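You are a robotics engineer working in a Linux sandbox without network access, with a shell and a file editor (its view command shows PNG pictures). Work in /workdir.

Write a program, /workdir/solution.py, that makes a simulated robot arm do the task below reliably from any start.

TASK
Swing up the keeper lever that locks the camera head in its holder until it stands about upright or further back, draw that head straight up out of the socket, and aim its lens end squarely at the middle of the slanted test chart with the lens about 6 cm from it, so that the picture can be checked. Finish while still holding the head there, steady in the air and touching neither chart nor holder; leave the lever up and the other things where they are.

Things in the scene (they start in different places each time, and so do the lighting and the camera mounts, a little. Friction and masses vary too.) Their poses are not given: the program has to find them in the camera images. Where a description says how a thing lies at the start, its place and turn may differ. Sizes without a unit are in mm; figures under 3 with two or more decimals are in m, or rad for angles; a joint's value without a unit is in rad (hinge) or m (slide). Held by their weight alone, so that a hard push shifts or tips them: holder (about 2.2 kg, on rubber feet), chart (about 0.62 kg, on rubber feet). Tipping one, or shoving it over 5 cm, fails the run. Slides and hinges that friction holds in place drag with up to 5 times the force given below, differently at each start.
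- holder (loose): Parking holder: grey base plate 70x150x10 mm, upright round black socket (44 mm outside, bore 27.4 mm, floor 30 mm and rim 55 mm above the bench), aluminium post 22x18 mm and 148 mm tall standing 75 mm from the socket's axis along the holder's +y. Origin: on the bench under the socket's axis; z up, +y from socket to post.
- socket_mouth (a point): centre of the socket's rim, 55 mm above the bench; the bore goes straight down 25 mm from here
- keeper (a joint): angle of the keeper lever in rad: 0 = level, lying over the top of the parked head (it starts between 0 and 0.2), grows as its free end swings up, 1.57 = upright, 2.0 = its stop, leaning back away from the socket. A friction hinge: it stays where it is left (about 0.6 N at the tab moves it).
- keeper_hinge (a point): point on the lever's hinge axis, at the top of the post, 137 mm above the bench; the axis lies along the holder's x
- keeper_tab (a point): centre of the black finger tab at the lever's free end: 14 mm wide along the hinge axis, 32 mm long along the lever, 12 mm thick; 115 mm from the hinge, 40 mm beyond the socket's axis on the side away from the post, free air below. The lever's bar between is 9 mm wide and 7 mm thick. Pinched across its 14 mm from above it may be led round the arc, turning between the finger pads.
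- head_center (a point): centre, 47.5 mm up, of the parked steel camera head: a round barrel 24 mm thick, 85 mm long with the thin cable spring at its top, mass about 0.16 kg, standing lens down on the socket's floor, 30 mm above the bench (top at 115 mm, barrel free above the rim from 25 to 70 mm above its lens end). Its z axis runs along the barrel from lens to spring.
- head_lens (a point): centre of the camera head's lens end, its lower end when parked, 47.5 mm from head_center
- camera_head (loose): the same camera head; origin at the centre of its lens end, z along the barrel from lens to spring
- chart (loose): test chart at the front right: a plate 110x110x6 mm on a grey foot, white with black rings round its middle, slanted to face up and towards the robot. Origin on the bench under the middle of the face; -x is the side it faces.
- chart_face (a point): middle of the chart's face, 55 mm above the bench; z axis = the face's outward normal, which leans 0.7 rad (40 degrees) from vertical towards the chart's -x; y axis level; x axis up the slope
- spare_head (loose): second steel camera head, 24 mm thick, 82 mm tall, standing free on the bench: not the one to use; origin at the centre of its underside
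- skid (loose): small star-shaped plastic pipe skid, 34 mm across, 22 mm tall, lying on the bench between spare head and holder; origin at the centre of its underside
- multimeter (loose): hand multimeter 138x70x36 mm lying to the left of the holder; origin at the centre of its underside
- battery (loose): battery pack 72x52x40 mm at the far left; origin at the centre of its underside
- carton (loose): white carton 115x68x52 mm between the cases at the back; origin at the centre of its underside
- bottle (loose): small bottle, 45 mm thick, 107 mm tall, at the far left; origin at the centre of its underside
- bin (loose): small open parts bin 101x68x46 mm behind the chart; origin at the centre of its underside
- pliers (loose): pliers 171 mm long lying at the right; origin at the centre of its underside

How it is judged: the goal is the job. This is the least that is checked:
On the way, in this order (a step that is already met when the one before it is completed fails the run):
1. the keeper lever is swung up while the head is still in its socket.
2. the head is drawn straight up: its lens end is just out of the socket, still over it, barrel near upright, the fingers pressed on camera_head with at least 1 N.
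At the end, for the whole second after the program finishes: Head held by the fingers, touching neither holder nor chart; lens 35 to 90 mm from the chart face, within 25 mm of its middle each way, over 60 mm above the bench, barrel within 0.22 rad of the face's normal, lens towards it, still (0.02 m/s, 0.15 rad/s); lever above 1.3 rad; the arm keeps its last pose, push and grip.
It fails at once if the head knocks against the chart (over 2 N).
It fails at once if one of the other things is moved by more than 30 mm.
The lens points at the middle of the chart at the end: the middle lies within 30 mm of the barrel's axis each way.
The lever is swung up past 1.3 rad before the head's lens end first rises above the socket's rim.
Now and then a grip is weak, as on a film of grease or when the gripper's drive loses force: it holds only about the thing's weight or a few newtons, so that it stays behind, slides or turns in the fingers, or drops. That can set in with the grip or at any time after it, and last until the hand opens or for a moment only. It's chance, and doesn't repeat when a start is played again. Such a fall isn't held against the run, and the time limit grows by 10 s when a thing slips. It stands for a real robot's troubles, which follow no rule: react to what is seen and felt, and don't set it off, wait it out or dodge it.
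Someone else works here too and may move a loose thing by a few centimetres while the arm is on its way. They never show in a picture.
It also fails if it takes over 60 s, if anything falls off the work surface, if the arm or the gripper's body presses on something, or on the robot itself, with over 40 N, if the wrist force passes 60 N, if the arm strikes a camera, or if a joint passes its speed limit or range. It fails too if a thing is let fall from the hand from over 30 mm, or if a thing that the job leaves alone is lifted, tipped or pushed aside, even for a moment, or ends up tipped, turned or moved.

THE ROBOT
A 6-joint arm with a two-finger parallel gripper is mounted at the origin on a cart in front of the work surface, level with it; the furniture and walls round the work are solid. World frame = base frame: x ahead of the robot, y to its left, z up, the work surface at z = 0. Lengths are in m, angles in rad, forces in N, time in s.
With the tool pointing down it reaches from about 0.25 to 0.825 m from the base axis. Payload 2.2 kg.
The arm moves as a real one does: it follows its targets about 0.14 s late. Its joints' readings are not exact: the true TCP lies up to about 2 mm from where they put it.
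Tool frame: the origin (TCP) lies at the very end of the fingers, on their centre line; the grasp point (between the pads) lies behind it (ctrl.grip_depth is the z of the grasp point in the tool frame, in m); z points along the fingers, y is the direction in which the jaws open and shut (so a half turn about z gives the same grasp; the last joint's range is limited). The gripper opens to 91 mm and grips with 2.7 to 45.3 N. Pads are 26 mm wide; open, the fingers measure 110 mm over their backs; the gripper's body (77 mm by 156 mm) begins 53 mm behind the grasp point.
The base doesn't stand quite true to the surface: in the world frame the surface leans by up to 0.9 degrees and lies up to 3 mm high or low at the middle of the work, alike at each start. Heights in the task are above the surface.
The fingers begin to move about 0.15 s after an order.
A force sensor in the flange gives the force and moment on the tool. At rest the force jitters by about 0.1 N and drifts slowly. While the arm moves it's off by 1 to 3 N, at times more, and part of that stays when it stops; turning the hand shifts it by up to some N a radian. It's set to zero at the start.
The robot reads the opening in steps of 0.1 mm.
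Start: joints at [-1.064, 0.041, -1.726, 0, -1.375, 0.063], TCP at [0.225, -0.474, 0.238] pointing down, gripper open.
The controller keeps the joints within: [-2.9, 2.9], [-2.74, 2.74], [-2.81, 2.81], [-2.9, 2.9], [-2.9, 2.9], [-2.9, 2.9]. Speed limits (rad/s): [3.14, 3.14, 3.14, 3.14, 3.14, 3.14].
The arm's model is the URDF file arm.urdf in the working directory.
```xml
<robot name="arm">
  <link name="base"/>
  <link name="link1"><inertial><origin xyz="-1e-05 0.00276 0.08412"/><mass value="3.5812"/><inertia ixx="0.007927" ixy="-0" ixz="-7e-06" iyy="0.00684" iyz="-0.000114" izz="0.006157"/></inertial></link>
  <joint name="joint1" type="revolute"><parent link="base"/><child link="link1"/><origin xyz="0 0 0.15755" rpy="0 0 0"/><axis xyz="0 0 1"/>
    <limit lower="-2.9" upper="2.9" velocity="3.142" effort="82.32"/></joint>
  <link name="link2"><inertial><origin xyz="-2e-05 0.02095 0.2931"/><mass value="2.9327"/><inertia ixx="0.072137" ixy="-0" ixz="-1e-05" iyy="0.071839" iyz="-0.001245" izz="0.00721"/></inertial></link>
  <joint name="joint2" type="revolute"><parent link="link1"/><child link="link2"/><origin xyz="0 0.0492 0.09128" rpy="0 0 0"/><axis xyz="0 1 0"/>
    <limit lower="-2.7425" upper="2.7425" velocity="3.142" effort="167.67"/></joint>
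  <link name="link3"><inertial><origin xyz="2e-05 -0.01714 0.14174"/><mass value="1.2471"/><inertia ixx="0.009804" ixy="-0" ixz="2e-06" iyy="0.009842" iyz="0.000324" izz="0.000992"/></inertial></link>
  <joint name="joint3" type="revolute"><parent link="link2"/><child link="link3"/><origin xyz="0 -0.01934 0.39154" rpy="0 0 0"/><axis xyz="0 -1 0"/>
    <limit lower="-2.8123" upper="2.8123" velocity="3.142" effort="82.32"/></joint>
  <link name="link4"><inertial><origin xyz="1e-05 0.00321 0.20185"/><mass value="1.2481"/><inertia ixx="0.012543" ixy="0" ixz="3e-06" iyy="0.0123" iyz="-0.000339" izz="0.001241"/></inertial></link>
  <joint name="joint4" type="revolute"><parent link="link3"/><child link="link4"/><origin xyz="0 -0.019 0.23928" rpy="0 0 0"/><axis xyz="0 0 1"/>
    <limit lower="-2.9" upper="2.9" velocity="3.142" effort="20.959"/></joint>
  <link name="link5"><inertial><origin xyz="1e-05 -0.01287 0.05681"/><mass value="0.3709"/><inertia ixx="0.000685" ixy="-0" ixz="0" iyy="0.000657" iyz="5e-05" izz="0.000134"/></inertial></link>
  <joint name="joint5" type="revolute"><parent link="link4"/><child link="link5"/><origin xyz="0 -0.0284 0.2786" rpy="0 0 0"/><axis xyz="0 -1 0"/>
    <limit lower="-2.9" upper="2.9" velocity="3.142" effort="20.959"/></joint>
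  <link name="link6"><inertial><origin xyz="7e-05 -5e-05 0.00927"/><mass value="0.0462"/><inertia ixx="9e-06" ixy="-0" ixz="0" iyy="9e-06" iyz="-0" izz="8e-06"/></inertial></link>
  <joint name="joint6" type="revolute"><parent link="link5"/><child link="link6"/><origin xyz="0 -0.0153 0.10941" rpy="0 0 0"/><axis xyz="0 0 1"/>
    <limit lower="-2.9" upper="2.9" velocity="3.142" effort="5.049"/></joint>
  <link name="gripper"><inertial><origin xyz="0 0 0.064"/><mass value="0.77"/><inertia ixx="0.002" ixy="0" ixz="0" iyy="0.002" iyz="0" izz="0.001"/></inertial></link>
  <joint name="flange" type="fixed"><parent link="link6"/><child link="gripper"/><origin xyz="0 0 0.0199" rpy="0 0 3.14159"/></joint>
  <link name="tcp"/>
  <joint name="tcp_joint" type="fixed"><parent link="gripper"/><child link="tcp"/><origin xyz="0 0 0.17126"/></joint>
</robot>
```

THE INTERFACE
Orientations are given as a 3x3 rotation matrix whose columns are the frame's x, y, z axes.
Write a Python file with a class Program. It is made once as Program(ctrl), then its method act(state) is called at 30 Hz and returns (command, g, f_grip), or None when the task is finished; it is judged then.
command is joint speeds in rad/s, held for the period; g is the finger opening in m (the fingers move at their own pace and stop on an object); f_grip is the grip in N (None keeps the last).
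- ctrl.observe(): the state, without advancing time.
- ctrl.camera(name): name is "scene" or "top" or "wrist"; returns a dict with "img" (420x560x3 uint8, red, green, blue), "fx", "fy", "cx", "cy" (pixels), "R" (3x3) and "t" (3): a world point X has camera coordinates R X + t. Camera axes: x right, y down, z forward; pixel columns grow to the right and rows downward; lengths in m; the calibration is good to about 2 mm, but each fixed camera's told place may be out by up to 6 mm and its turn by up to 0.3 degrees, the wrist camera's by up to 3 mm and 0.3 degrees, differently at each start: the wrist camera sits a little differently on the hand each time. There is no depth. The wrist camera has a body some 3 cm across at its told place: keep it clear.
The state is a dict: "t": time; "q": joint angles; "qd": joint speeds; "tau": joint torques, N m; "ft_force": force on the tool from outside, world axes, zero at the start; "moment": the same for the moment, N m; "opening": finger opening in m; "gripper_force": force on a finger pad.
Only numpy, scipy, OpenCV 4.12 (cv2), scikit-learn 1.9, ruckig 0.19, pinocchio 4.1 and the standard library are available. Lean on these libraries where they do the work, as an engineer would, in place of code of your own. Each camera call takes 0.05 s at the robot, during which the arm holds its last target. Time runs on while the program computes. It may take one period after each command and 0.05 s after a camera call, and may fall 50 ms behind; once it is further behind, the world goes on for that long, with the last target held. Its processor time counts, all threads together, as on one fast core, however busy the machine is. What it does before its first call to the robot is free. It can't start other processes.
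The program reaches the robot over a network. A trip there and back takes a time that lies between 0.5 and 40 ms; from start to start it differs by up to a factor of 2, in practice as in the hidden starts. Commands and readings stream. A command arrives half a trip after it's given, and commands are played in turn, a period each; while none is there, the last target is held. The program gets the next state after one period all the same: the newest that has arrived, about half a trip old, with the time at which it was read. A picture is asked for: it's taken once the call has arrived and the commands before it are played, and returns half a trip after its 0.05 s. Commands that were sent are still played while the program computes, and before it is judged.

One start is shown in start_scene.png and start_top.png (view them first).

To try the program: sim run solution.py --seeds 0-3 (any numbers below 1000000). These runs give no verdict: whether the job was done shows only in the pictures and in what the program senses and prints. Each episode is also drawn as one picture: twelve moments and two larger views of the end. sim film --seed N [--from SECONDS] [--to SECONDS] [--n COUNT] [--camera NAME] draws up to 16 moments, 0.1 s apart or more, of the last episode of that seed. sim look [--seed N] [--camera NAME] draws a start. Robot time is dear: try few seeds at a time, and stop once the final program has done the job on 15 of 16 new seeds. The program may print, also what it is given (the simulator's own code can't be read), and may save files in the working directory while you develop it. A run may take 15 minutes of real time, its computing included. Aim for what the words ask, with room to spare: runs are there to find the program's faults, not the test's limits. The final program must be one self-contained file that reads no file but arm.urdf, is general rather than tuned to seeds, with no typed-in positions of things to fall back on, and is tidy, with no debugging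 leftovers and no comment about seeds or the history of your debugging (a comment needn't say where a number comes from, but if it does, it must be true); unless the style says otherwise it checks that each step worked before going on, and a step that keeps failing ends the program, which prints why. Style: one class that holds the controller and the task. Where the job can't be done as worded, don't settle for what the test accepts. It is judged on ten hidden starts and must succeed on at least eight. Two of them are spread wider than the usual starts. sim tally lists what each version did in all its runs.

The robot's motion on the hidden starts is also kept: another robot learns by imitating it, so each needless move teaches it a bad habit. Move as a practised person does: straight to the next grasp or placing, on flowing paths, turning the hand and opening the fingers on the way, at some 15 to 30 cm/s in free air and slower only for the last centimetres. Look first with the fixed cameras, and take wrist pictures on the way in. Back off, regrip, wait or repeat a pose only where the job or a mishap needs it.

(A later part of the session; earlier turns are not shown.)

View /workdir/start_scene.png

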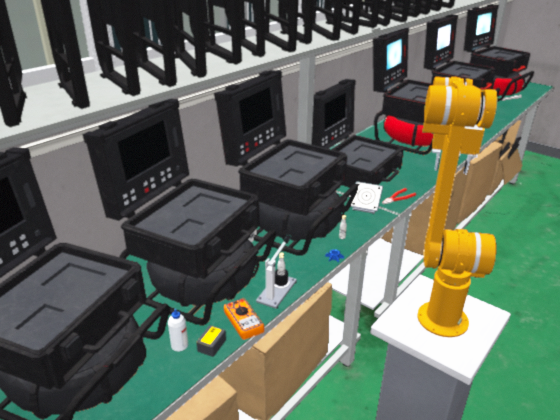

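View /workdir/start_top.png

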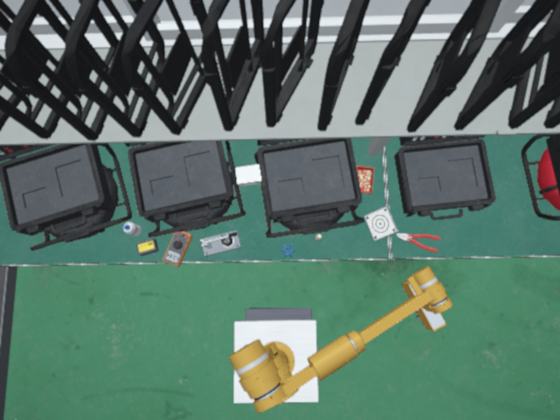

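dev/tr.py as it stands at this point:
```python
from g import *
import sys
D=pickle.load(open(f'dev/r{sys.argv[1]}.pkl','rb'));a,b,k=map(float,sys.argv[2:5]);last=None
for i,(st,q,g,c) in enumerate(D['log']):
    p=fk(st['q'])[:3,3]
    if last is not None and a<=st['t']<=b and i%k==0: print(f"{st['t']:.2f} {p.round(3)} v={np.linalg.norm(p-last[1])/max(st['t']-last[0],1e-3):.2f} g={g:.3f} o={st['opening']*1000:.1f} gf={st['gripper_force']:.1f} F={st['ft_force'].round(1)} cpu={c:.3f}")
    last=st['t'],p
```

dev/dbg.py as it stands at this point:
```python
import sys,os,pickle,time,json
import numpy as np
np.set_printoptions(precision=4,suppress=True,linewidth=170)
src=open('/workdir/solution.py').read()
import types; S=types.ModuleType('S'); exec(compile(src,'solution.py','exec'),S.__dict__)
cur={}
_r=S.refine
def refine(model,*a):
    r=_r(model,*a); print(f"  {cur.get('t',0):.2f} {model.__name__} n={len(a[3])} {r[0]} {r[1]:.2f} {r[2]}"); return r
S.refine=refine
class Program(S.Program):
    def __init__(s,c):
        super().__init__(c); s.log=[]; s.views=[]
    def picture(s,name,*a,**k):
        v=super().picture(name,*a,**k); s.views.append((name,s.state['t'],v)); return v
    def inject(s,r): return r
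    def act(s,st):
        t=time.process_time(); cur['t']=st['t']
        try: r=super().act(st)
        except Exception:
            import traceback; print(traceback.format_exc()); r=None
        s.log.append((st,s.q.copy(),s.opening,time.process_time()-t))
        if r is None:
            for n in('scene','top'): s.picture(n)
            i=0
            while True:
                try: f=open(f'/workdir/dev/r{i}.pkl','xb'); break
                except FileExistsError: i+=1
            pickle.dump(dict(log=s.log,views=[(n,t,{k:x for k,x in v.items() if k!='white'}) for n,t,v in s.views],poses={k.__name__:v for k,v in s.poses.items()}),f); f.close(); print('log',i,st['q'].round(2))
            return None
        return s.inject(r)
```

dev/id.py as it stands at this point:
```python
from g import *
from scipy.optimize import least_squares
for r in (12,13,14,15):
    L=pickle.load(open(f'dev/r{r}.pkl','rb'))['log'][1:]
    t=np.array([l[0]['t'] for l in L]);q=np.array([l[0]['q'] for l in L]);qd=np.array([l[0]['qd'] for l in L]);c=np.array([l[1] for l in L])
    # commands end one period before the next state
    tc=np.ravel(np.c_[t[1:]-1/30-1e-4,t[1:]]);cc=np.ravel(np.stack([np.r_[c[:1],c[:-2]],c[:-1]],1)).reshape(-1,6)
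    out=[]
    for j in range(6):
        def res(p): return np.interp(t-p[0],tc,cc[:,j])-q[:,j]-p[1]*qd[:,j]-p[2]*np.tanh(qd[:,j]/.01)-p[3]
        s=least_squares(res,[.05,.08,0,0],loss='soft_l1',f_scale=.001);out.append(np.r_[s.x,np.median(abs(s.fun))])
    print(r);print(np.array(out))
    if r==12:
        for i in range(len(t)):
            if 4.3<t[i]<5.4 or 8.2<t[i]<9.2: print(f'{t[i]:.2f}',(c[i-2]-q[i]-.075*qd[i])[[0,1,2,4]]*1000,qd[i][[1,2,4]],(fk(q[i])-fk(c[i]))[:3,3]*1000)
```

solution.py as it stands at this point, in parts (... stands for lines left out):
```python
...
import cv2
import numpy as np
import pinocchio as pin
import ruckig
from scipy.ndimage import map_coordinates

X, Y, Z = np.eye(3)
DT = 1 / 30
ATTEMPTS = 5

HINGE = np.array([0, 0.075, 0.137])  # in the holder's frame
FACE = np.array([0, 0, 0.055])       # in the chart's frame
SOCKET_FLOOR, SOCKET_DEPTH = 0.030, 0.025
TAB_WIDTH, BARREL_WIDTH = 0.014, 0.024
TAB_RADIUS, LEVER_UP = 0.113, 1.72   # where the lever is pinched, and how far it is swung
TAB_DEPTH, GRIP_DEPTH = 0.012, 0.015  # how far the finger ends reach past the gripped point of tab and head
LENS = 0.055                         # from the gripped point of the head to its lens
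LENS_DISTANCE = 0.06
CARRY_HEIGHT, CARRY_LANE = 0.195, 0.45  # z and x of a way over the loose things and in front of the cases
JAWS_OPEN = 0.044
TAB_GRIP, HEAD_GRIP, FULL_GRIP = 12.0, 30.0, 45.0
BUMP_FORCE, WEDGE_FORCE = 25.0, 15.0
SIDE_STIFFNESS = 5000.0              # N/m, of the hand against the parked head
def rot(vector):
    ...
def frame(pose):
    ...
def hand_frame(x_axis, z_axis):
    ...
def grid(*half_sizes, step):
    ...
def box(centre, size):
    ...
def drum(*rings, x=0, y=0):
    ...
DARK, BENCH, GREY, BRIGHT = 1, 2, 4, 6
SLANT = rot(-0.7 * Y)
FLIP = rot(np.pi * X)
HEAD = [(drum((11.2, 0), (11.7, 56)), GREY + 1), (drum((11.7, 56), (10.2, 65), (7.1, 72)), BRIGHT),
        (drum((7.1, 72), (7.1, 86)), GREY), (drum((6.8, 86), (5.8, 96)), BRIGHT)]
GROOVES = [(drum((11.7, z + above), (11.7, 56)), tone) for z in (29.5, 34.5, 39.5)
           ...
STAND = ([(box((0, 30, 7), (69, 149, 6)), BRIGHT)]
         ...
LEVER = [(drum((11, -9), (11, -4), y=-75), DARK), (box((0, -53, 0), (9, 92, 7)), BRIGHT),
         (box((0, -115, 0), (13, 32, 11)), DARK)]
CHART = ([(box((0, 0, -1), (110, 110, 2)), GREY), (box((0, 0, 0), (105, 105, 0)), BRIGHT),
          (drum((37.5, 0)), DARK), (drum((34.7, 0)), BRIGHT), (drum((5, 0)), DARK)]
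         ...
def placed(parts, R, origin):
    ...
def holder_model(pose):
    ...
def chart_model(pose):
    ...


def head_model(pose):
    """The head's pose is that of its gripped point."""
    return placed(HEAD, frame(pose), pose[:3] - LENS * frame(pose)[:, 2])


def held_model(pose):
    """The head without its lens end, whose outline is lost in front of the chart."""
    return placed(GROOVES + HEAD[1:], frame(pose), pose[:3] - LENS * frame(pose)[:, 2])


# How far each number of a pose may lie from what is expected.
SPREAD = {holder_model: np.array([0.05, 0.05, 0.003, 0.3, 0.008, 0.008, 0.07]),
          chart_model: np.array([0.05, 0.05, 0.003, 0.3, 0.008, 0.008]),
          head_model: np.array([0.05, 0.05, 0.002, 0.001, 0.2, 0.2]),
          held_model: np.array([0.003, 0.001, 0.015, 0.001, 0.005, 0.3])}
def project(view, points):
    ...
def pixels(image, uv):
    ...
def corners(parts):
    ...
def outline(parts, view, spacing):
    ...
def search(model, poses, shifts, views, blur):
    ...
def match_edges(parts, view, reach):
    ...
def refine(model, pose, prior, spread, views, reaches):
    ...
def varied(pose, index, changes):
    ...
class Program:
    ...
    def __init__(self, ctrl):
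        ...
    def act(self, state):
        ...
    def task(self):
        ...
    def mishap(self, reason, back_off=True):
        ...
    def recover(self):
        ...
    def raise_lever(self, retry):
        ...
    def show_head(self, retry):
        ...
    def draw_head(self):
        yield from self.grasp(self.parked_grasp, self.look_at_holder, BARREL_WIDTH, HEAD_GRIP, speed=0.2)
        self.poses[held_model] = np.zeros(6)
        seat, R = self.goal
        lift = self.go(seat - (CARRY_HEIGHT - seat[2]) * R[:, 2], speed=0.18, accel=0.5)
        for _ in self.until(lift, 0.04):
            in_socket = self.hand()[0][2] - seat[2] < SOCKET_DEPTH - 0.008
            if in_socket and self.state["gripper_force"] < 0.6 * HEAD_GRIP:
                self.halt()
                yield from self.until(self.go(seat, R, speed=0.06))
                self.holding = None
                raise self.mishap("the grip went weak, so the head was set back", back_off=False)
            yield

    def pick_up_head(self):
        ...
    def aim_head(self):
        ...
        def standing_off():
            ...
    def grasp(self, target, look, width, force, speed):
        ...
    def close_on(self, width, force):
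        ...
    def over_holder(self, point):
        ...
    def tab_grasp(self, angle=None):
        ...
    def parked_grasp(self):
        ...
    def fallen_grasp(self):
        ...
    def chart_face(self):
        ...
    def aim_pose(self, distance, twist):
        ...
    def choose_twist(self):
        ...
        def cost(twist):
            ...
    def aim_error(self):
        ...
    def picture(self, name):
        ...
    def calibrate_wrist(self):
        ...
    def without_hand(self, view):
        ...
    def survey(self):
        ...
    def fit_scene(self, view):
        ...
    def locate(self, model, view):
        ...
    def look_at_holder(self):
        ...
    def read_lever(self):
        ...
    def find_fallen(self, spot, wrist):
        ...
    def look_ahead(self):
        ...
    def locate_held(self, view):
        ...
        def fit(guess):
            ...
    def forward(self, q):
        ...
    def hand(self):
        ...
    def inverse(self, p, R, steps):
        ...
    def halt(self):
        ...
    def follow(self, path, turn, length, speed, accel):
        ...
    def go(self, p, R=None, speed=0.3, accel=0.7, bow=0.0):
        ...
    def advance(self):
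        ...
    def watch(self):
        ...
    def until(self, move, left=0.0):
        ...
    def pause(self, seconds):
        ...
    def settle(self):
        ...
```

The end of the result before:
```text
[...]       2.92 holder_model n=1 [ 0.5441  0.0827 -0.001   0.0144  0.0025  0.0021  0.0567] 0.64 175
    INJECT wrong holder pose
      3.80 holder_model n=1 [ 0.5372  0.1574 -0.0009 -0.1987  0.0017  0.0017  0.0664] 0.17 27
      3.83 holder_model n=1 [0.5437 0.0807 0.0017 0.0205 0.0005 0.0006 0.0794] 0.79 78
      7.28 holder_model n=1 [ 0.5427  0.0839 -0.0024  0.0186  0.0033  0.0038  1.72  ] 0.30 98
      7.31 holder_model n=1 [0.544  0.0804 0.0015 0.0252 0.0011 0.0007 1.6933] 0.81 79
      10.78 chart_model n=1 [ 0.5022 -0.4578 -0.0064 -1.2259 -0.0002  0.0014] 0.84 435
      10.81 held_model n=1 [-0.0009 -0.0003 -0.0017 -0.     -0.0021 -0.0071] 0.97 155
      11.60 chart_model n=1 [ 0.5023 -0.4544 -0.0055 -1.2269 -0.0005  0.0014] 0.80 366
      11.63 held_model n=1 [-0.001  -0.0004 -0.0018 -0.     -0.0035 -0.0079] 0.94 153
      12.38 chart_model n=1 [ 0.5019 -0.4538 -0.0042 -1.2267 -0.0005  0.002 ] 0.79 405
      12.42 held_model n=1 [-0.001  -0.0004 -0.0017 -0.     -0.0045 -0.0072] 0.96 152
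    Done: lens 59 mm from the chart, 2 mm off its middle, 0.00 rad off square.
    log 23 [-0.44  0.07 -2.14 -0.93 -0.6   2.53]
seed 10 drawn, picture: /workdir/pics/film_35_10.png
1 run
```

```bash
cd /workdir; python3 dev/tr.py 21 7.9 12.4 2; sim film --seed 1 --from 5 --to 7.2 --n 12 --camera scene
```

View /workdir/pics/film_33_13.png

```text
7.92 [0.445 0.11  0.074] v=0.03 g=0.000 o=32.0 gf=0.0 F=[ 2.4 -1.9  0.2] cpu=0.000
7.99 [0.445 0.11  0.073] v=0.01 g=0.000 o=24.7 gf=0.5 F=[-0.1 -1.6  1.4] cpu=0.000
8.06 [0.446 0.11  0.073] v=0.00 g=0.000 o=23.8 gf=30.0 F=[ 1.  -1.8  4.6] cpu=0.000
8.12 [0.446 0.11  0.073] v=0.00 g=0.000 o=23.8 gf=30.0 F=[ 1.  -1.9  4.7] cpu=0.000
8.19 [0.446 0.11  0.073] v=0.00 g=0.000 o=23.8 gf=22.5 F=[ 0.8 -1.8  2.3] cpu=0.001
8.26 [0.446 0.11  0.073] v=0.00 g=0.000 o=24.1 gf=9.1 F=[ 1.1 -1.9  0. ] cpu=0.000
8.32 [0.446 0.11  0.073] v=0.00 g=0.000 o=24.2 gf=8.6 F=[ 1.  -1.8  0.2] cpu=0.000
8.39 [0.446 0.11  0.073] v=0.00 g=0.000 o=24.2 gf=8.6 F=[ 1.  -1.8 -0.1] cpu=0.000
8.46 [0.446 0.11  0.073] v=0.00 g=0.044 o=24.2 gf=8.6 F=[ 0.9 -1.8  1.6] cpu=0.000
8.53 [0.446 0.11  0.073] v=0.00 g=0.044 o=24.2 gf=8.6 F=[ 1.5 -1.4  1.1] cpu=0.000
8.59 [0.446 0.11  0.073] v=0.00 g=0.044 o=24.2 gf=8.6 F=[ 1.6 -1.6  1.1] cpu=0.000
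8.66 [0.446 0.11  0.073] v=0.00 g=0.044 o=26.5 gf=0.0 F=[ 1.9 -1.7  0.6] cpu=0.000
8.72 [0.446 0.11  0.073] v=0.00 g=0.044 o=32.6 gf=0.0 F=[ 2.1 -1.7  0.5] cpu=0.000
8.79 [0.446 0.11  0.073] v=0.00 g=0.000 o=39.7 gf=0.0 F=[ 2.1 -1.4  0.6] cpu=0.000
8.86 [0.446 0.11  0.073] v=0.00 g=0.000 o=42.9 gf=0.0 F=[ 1.9 -1.6  0.6] cpu=0.001
8.93 [0.446 0.11  0.073] v=0.00 g=0.000 o=43.3 gf=0.0 F=[ 1.9 -1.6  0.7] cpu=0.000
8.99 [0.446 0.11  0.073] v=0.00 g=0.000 o=38.7 gf=0.0 F=[ 2.1 -1.7  0.6] cpu=0.000
9.06 [0.446 0.11  0.073] v=0.00 g=0.000 o=32.0 gf=0.0 F=[ 1.8 -1.7  0.6] cpu=0.000
9.12 [0.446 0.11  0.073] v=0.00 g=0.000 o=24.7 gf=0.0 F=[ 2.1 -1.7  0.5] cpu=0.000
9.19 [0.446 0.11  0.073] v=0.00 g=0.000 o=23.8 gf=30.0 F=[ 1.1 -1.5  1. ] cpu=0.000
9.26 [0.446 0.11  0.073] v=0.00 g=0.000 o=23.8 gf=30.0 F=[ 1.1 -1.6  1. ] cpu=0.000
9.32 [0.446 0.11  0.073] v=0.00 g=0.000 o=23.8 gf=30.0 F=[ 1.3 -1.7  1.1] cpu=0.000
9.39 [0.446 0.11  0.073] v=0.00 g=0.000 o=23.8 gf=30.0 F=[ 1.3 -1.7  1. ] cpu=0.000
9.46 [0.446 0.11  0.073] v=0.00 g=0.000 o=23.8 gf=30.0 F=[ 1.1 -1.7  1. ] cpu=0.000
9.53 [0.444 0.11  0.073] v=0.04 g=0.000 o=23.9 gf=20.2 F=[ 2.3 -1.5 -2.2] cpu=0.000
9.59 [0.443 0.109 0.077] v=0.06 g=0.000 o=23.8 gf=30.0 F=[ 7.7 -1.7 -5. ] cpu=0.000
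9.66 [0.443 0.109 0.079] v=0.01 g=0.000 o=23.8 gf=30.0 F=[ 4.8 -1.7 -1.8] cpu=0.000
9.72 [0.443 0.109 0.079] v=0.01 g=0.000 o=23.8 gf=30.0 F=[ 3.9 -1.8 -1.5] cpu=0.000
9.79 [0.444 0.109 0.078] v=0.03 g=0.000 o=23.8 gf=30.0 F=[ 1.9 -1.9 -1.7] cpu=0.001
9.86 [0.445 0.109 0.076] v=0.03 g=0.044 o=23.8 gf=30.0 F=[ 1.  -1.9 -1.7] cpu=0.000
9.93 [0.445 0.109 0.075] v=0.00 g=0.044 o=23.8 gf=30.0 F=[-1.2 -0.7 13.2] cpu=0.000
9.99 [0.445 0.109 0.075] v=0.00 g=0.044 o=23.8 gf=30.0 F=[-1.2 -0.5 13.3] cpu=0.000
10.06 [0.445 0.109 0.075] v=0.02 g=0.044 o=26.2 gf=0.0 F=[-0.1 -1.9 -1. ] cpu=0.000
10.12 [0.445 0.109 0.075] v=0.00 g=0.044 o=32.4 gf=0.0 F=[ 1.7 -1.6  0.5] cpu=0.000
10.19 [0.445 0.109 0.075] v=0.00 g=0.000 o=39.4 gf=0.0 F=[ 2.1 -1.6  0.8] cpu=0.000
10.26 [0.445 0.109 0.075] v=0.00 g=0.000 o=42.9 gf=0.0 F=[ 2.5 -1.8  0.5] cpu=0.000
10.32 [0.445 0.109 0.075] v=0.00 g=0.000 o=43.8 gf=0.0 F=[ 2.  -1.8  0.3] cpu=0.000
10.39 [0.445 0.109 0.075] v=0.00 g=0.000 o=41.5 gf=0.0 F=[ 1.7 -1.8 -0. ] cpu=0.000
10.46 [0.445 0.109 0.075] v=0.00 g=0.000 o=35.5 gf=0.0 F=[ 1.9 -1.6  0. ] cpu=0.000
10.53 [0.446 0.11  0.075] v=0.02 g=0.000 o=28.4 gf=0.0 F=[ 2.  -1.5  0.1] cpu=0.000
10.59 [0.446 0.11  0.075] v=0.00 g=0.000 o=23.8 gf=30.0 F=[-2.2 -3.3  3. ] cpu=0.000
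10.66 [0.446 0.11  0.075] v=0.00 g=0.000 o=23.8 gf=29.9 F=[-2.9 -3.3  7.5] cpu=0.000
10.72 [0.446 0.11  0.075] v=0.00 g=0.000 o=23.8 gf=29.9 F=[-3.4 -3.4 10.6] cpu=0.000
10.79 [0.446 0.11  0.075] v=0.01 g=0.000 o=24.1 gf=12.0 F=[-1.7 -2.3 -0.2] cpu=0.000
10.86 [0.446 0.11  0.075] v=0.00 g=0.000 o=24.2 gf=8.8 F=[-1.4 -1.6  0.2] cpu=0.000
10.93 [0.446 0.11  0.075] v=0.00 g=0.000 o=24.2 gf=8.6 F=[-1.5 -1.6  0.3] cpu=0.000
10.99 [0.446 0.11  0.075] v=0.00 g=0.000 o=24.2 gf=8.6 F=[-1.6 -1.5  0.3] cpu=0.000
11.06 [0.446 0.11  0.074] v=0.01 g=0.000 o=24.2 gf=8.6 F=[-2.  -1.5  1. ] cpu=0.000
11.12 [0.446 0.11  0.074] v=0.01 g=0.044 o=24.2 gf=8.6 F=[-2.5 -1.6  1.2] cpu=0.000
11.19 [0.446 0.11  0.074] v=0.00 g=0.044 o=24.2 gf=8.6 F=[-2.4 -1.5  0.5] cpu=0.000
11.26 [0.446 0.11  0.074] v=0.00 g=0.044 o=24.6 gf=0.9 F=[ 0.3 -1.6 -0.2] cpu=0.000
11.32 [0.447 0.11  0.074] v=0.00 g=0.044 o=29.4 gf=0.0 F=[ 1.9 -1.8  0.6] cpu=0.000
11.39 [0.447 0.11  0.074] v=0.00 g=0.000 o=36.2 gf=0.0 F=[ 1.8 -1.7  0.4] cpu=0.000
11.46 [0.447 0.11  0.074] v=0.00 g=0.000 o=41.9 gf=0.0 F=[ 1.8 -1.8  0.4] cpu=0.000
11.53 [0.447 0.11  0.074] v=0.00 g=0.000 o=43.5 gf=0.0 F=[ 1.8 -1.8  0.2] cpu=0.000
11.59 [0.447 0.11  0.074] v=0.00 g=0.000 o=41.4 gf=0.0 F=[ 1.8 -1.8  0.3] cpu=0.000
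11.66 [0.447 0.11  0.074] v=0.00 g=0.000 o=35.5 gf=0.0 F=[ 2.  -1.9  0.2] cpu=0.000
11.72 [0.447 0.11  0.074] v=0.00 g=0.000 o=28.4 gf=0.0 F=[ 2.  -1.9  0.3] cpu=0.000
11.79 [0.446 0.11  0.074] v=0.01 g=0.000 o=23.8 gf=30.0 F=[-6.1 -0.7  7.5] cpu=0.000
11.86 [0.446 0.11  0.074] v=0.00 g=0.000 o=23.8 gf=30.0 F=[-6.1 -1.   7.8] cpu=0.000
11.93 [0.446 0.11  0.074] v=0.00 g=0.000 o=23.8 gf=30.0 F=[-6.  -1.1  7.8] cpu=0.000
11.99 [0.446 0.11  0.074] v=0.00 g=0.000 o=23.8 gf=30.0 F=[-5.7 -1.   7.3] cpu=0.000
12.06 [0.446 0.11  0.074] v=0.00 g=0.000 o=23.8 gf=29.9 F=[-1.3 -0.1  3.3] cpu=0.000
12.12 [0.445 0.11  0.075] v=0.03 g=0.000 o=23.8 gf=29.9 F=[ 2.6 -1.2 -2.1] cpu=0.000
12.19 [0.444 0.109 0.078] v=0.06 g=0.000 o=23.8 gf=29.9 F=[ 6.5  0.6 -4.7] cpu=0.000
12.26 [0.444 0.109 0.086] v=0.13 g=0.000 o=23.8 gf=29.9 F=[ 6.7 -0.1 -4.5] cpu=0.000
12.32 [0.444 0.109 0.096] v=0.16 g=0.000 o=23.8 gf=29.9 F=[ 6.3 -0.9 -3.3] cpu=0.000
12.39 [0.443 0.109 0.107] v=0.16 g=0.000 o=23.8 gf=29.9 F=[ 1.3 -1.5 -2.3] cpu=0.000
picture: /workdir/pics/part_0_1.png
```

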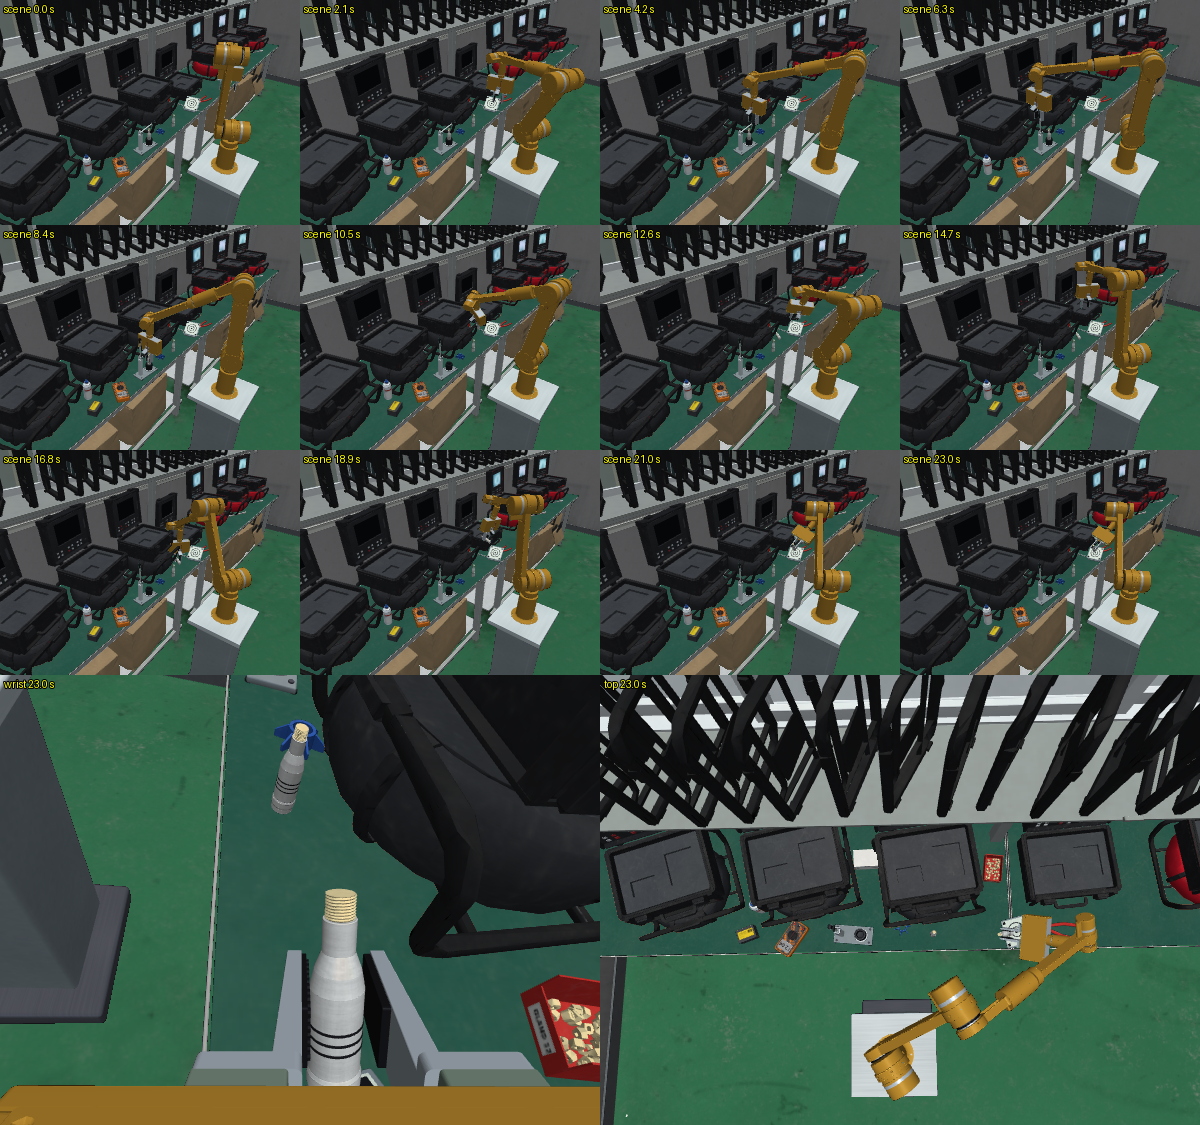

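```bash
cd /workdir; python3 - <<'E'
s=open('solution.py').read()
def rep(a,b):
    global s
    assert s.count(a)>=1,a
    s=s.replace(a,b)
rep("ATTEMPTS = 5","ATTEMPTS = 8")
rep('''        for _ in self.until(lift, 0.04):
            in_socket = self.hand()[0][2] - seat[2] < SOCKET_DEPTH - 0.008
            if in_socket and self.state["gripper_force"] < 0.6 * HEAD_GRIP:
''','''        weak_for = 0
        for _ in self.until(lift, 0.04):
            weak_for = weak_for + DT if self.state["gripper_force"] < 0.6 * HEAD_GRIP else 0
            if weak_for > 0.09 and self.hand()[0][2] - seat[2] < SOCKET_DEPTH - 0.005:
''')
open('solution.py','w').write(s)
E
cat > dev/sum.py <<'E'
import pickle,sys,numpy as np
for r in sys.argv[1:]:
    D=pickle.load(open(f'dev/r{r}.pkl','rb'));L=D['log'];o=np.array([l[0]['opening'] for l in L]);g=np.array([l[0]['gripper_force'] for l in L]);t=np.array([l[0]['t'] for l in L]);c=np.array([l[2] for l in L])
    w=(c==0)&(((abs(o-.014)<.0008)&(g<8))|((abs(o-.024)<.0006)&(g<20)&(g>1)))
    print(r,'T',t[-1].round(1),'held',D['poses']['held_model'][[0,2,5]].round(3),'weak at',t[w].round(1)[:40:2],'cpu',max(l[3] for l in L[1:-1]).__round__(3))
E
sim run dev/dbg.py --seeds 100-111 > dev/o1.txt; grep -v -e '_model' -e drawn -e printed dev/o1.txt; python3 dev/sum.py $(grep -o 'log [0-9]*' dev/o1.txt | cut -c5-)
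```

```text
seed 100: ran (14.31 s, 0.47 s of it while the program computed)
  peaks (forces smoothed over 0.04 s; joint_speed as a share of its limit): {'wrist_N': 10.16, 'joint_speed': 0.33}
    Done: lens 59 mm from the chart, 3 mm off its middle, 0.00 rad off square.
    log 27 [-0.41  0.13 -2.06 -0.91 -0.65  2.58]
seed 101: ran (13.52 s, 0.55 s of it while the program computed)
  peaks (forces smoothed over 0.04 s; joint_speed as a share of its limit): {'wrist_N': 7.61, 'joint_speed': 0.38}
    Done: lens 60 mm from the chart, 1 mm off its middle, 0.00 rad off square.
    log 24 [-0.31  0.13 -2.07 -0.91 -0.76  2.52]
seed 102: ran (13.76 s, 0.46 s of it while the program computed)
  peaks (forces smoothed over 0.04 s; joint_speed as a share of its limit): {'wrist_N': 9.13, 'joint_speed': 0.36}; upsets: ['chart was moved 26 mm at 10.3 s']
    Done: lens 59 mm from the chart, 0 mm off its middle, 0.00 rad off square.
    log 25 [-0.55 -0.1  -2.3  -0.8  -0.42  2.54]
seed 103: ran (13.87 s, 0.53 s of it while the program computed)
  peaks (forces smoothed over 0.04 s; joint_speed as a share of its limit): {'wrist_N': 9.62, 'joint_speed': 0.28}; upsets: ['chart was moved 18 mm at 10.6 s']
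    Done: lens 59 mm from the chart, 1 mm off its middle, 0.00 rad off square.
    log 26 [-0.45  0.05 -2.15 -0.9  -0.58  2.48]
seed 104: ran (13.85 s, 0.51 s of it while the program computed)
  peaks (forces smoothed over 0.04 s; joint_speed as a share of its limit): {'wrist_N': 8.18, 'joint_speed': 0.36}
    Done: lens 59 mm from the chart, 3 mm off its middle, 0.00 rad off square.
    log 28 [-0.37  0.21 -1.97 -0.9  -0.74  2.48]
seed 105: ran (14.37 s, 0.66 s of it while the program computed)
  peaks (forces smoothed over 0.04 s; joint_speed as a share of its limit): {'wrist_N': 8.8, 'joint_speed': 0.36}; upsets: ['chart was moved 29 mm at 11.3 s']
    Done: lens 59 mm from the chart, 2 mm off its middle, 0.00 rad off square.
    log 31 [-0.39  0.09 -2.11 -0.91 -0.56  2.64]
seed 106: ran (13.75 s, 0.65 s of it while the program computed)
  peaks (forces smoothed over 0.04 s; joint_speed as a share of its limit): {'wrist_N': 8.65, 'joint_speed': 0.4}
    Done: lens 62 mm from the chart, 2 mm off its middle, 0.00 rad off square.
    log 30 [-0.28  0.2  -1.97 -0.9  -0.74  2.65]
seed 107: ran (13.05 s, 0.65 s of it while the program computed)
  peaks (forces smoothed over 0.04 s; joint_speed as a share of its limit): {'wrist_N': 9.31, 'joint_speed': 0.34}
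    Done: lens 58 mm from the chart, 1 mm off its middle, 0.00 rad off square.
    log 29 [-0.39 -0.23 -2.41 -0.84 -0.5   2.49]
seed 108: ran (14.02 s, 0.56 s of it while the program computed)
  peaks (forces smoothed over 0.04 s; joint_speed as a share of its limit): {'wrist_N': 9.34, 'joint_speed': 0.27}; upsets: ['chart was moved 27 mm at 10.6 s']
    Done: lens 58 mm from the chart, 1 mm off its middle, 0.00 rad off square.
    log 33 [-0.35 -0.09 -2.29 -0.9  -0.56  2.47]
seed 109: ran (13.12 s, 0.54 s of it while the program computed)
  peaks (forces smoothed over 0.04 s; joint_speed as a share of its limit): {'wrist_N': 15.27, 'joint_speed': 0.37}
    Done: lens 58 mm from the chart, 2 mm off its middle, 0.00 rad off square.
    log 32 [-0.31 -0.19 -2.37 -0.89 -0.61  2.67]
seed 110: ran (13.75 s, 0.48 s of it while the program computed)
  peaks (forces smoothed over 0.04 s; joint_speed as a share of its limit): {'wrist_N': 29.64, 'joint_speed': 0.4}
    Done: lens 59 mm from the chart, 3 mm off its middle, 0.00 rad off square.
    log 34 [-0.43  0.1  -2.09 -0.89 -0.55  2.62]
seed 111: ran (14.43 s, 0.55 s of it while the program computed)
  peaks (forces smoothed over 0.04 s; joint_speed as a share of its limit): {'wrist_N': 8.66, 'joint_speed': 0.32}
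    Done: lens 59 mm from the chart, 3 mm off its middle, 0.01 rad off square.
    log 35 [-0.47  0.02 -2.18 -0.82 -0.42  2.57]
12 run
27 T 12.9 held [-0.003 -0.002 -0.016] weak at [] cpu 0.061
24 T 12.1 held [-0.003 -0.004 -0.01 ] weak at [] cpu 0.052
25 T 12.4 held [-0.002 -0.002 -0.018] weak at [] cpu 0.052
26 T 12.5 held [-0.002 -0.004 -0.014] weak at [] cpu 0.054
28 T 12.4 held [-0.002 -0.004 -0.016] weak at [] cpu 0.047
31 T 13.0 held [-0.002 -0.003 -0.014] weak at [] cpu 0.047
30 T 12.4 held [-0.002 -0.005 -0.012] weak at [] cpu 0.062
29 T 11.6 held [-0.003 -0.003 -0.018] weak at [] cpu 0.055
33 T 12.6 held [-0.002 -0.001 -0.02 ] weak at [] cpu 0.053
32 T 11.7 held [-0.003 -0.005 -0.015] weak at [] cpu 0.047
34 T 12.4 held [-0.005 -0.005 -0.025] weak at [] cpu 0.067
35 T 13.0 held [-0.004 -0.005 -0.018] weak at [] cpu 0.062
```

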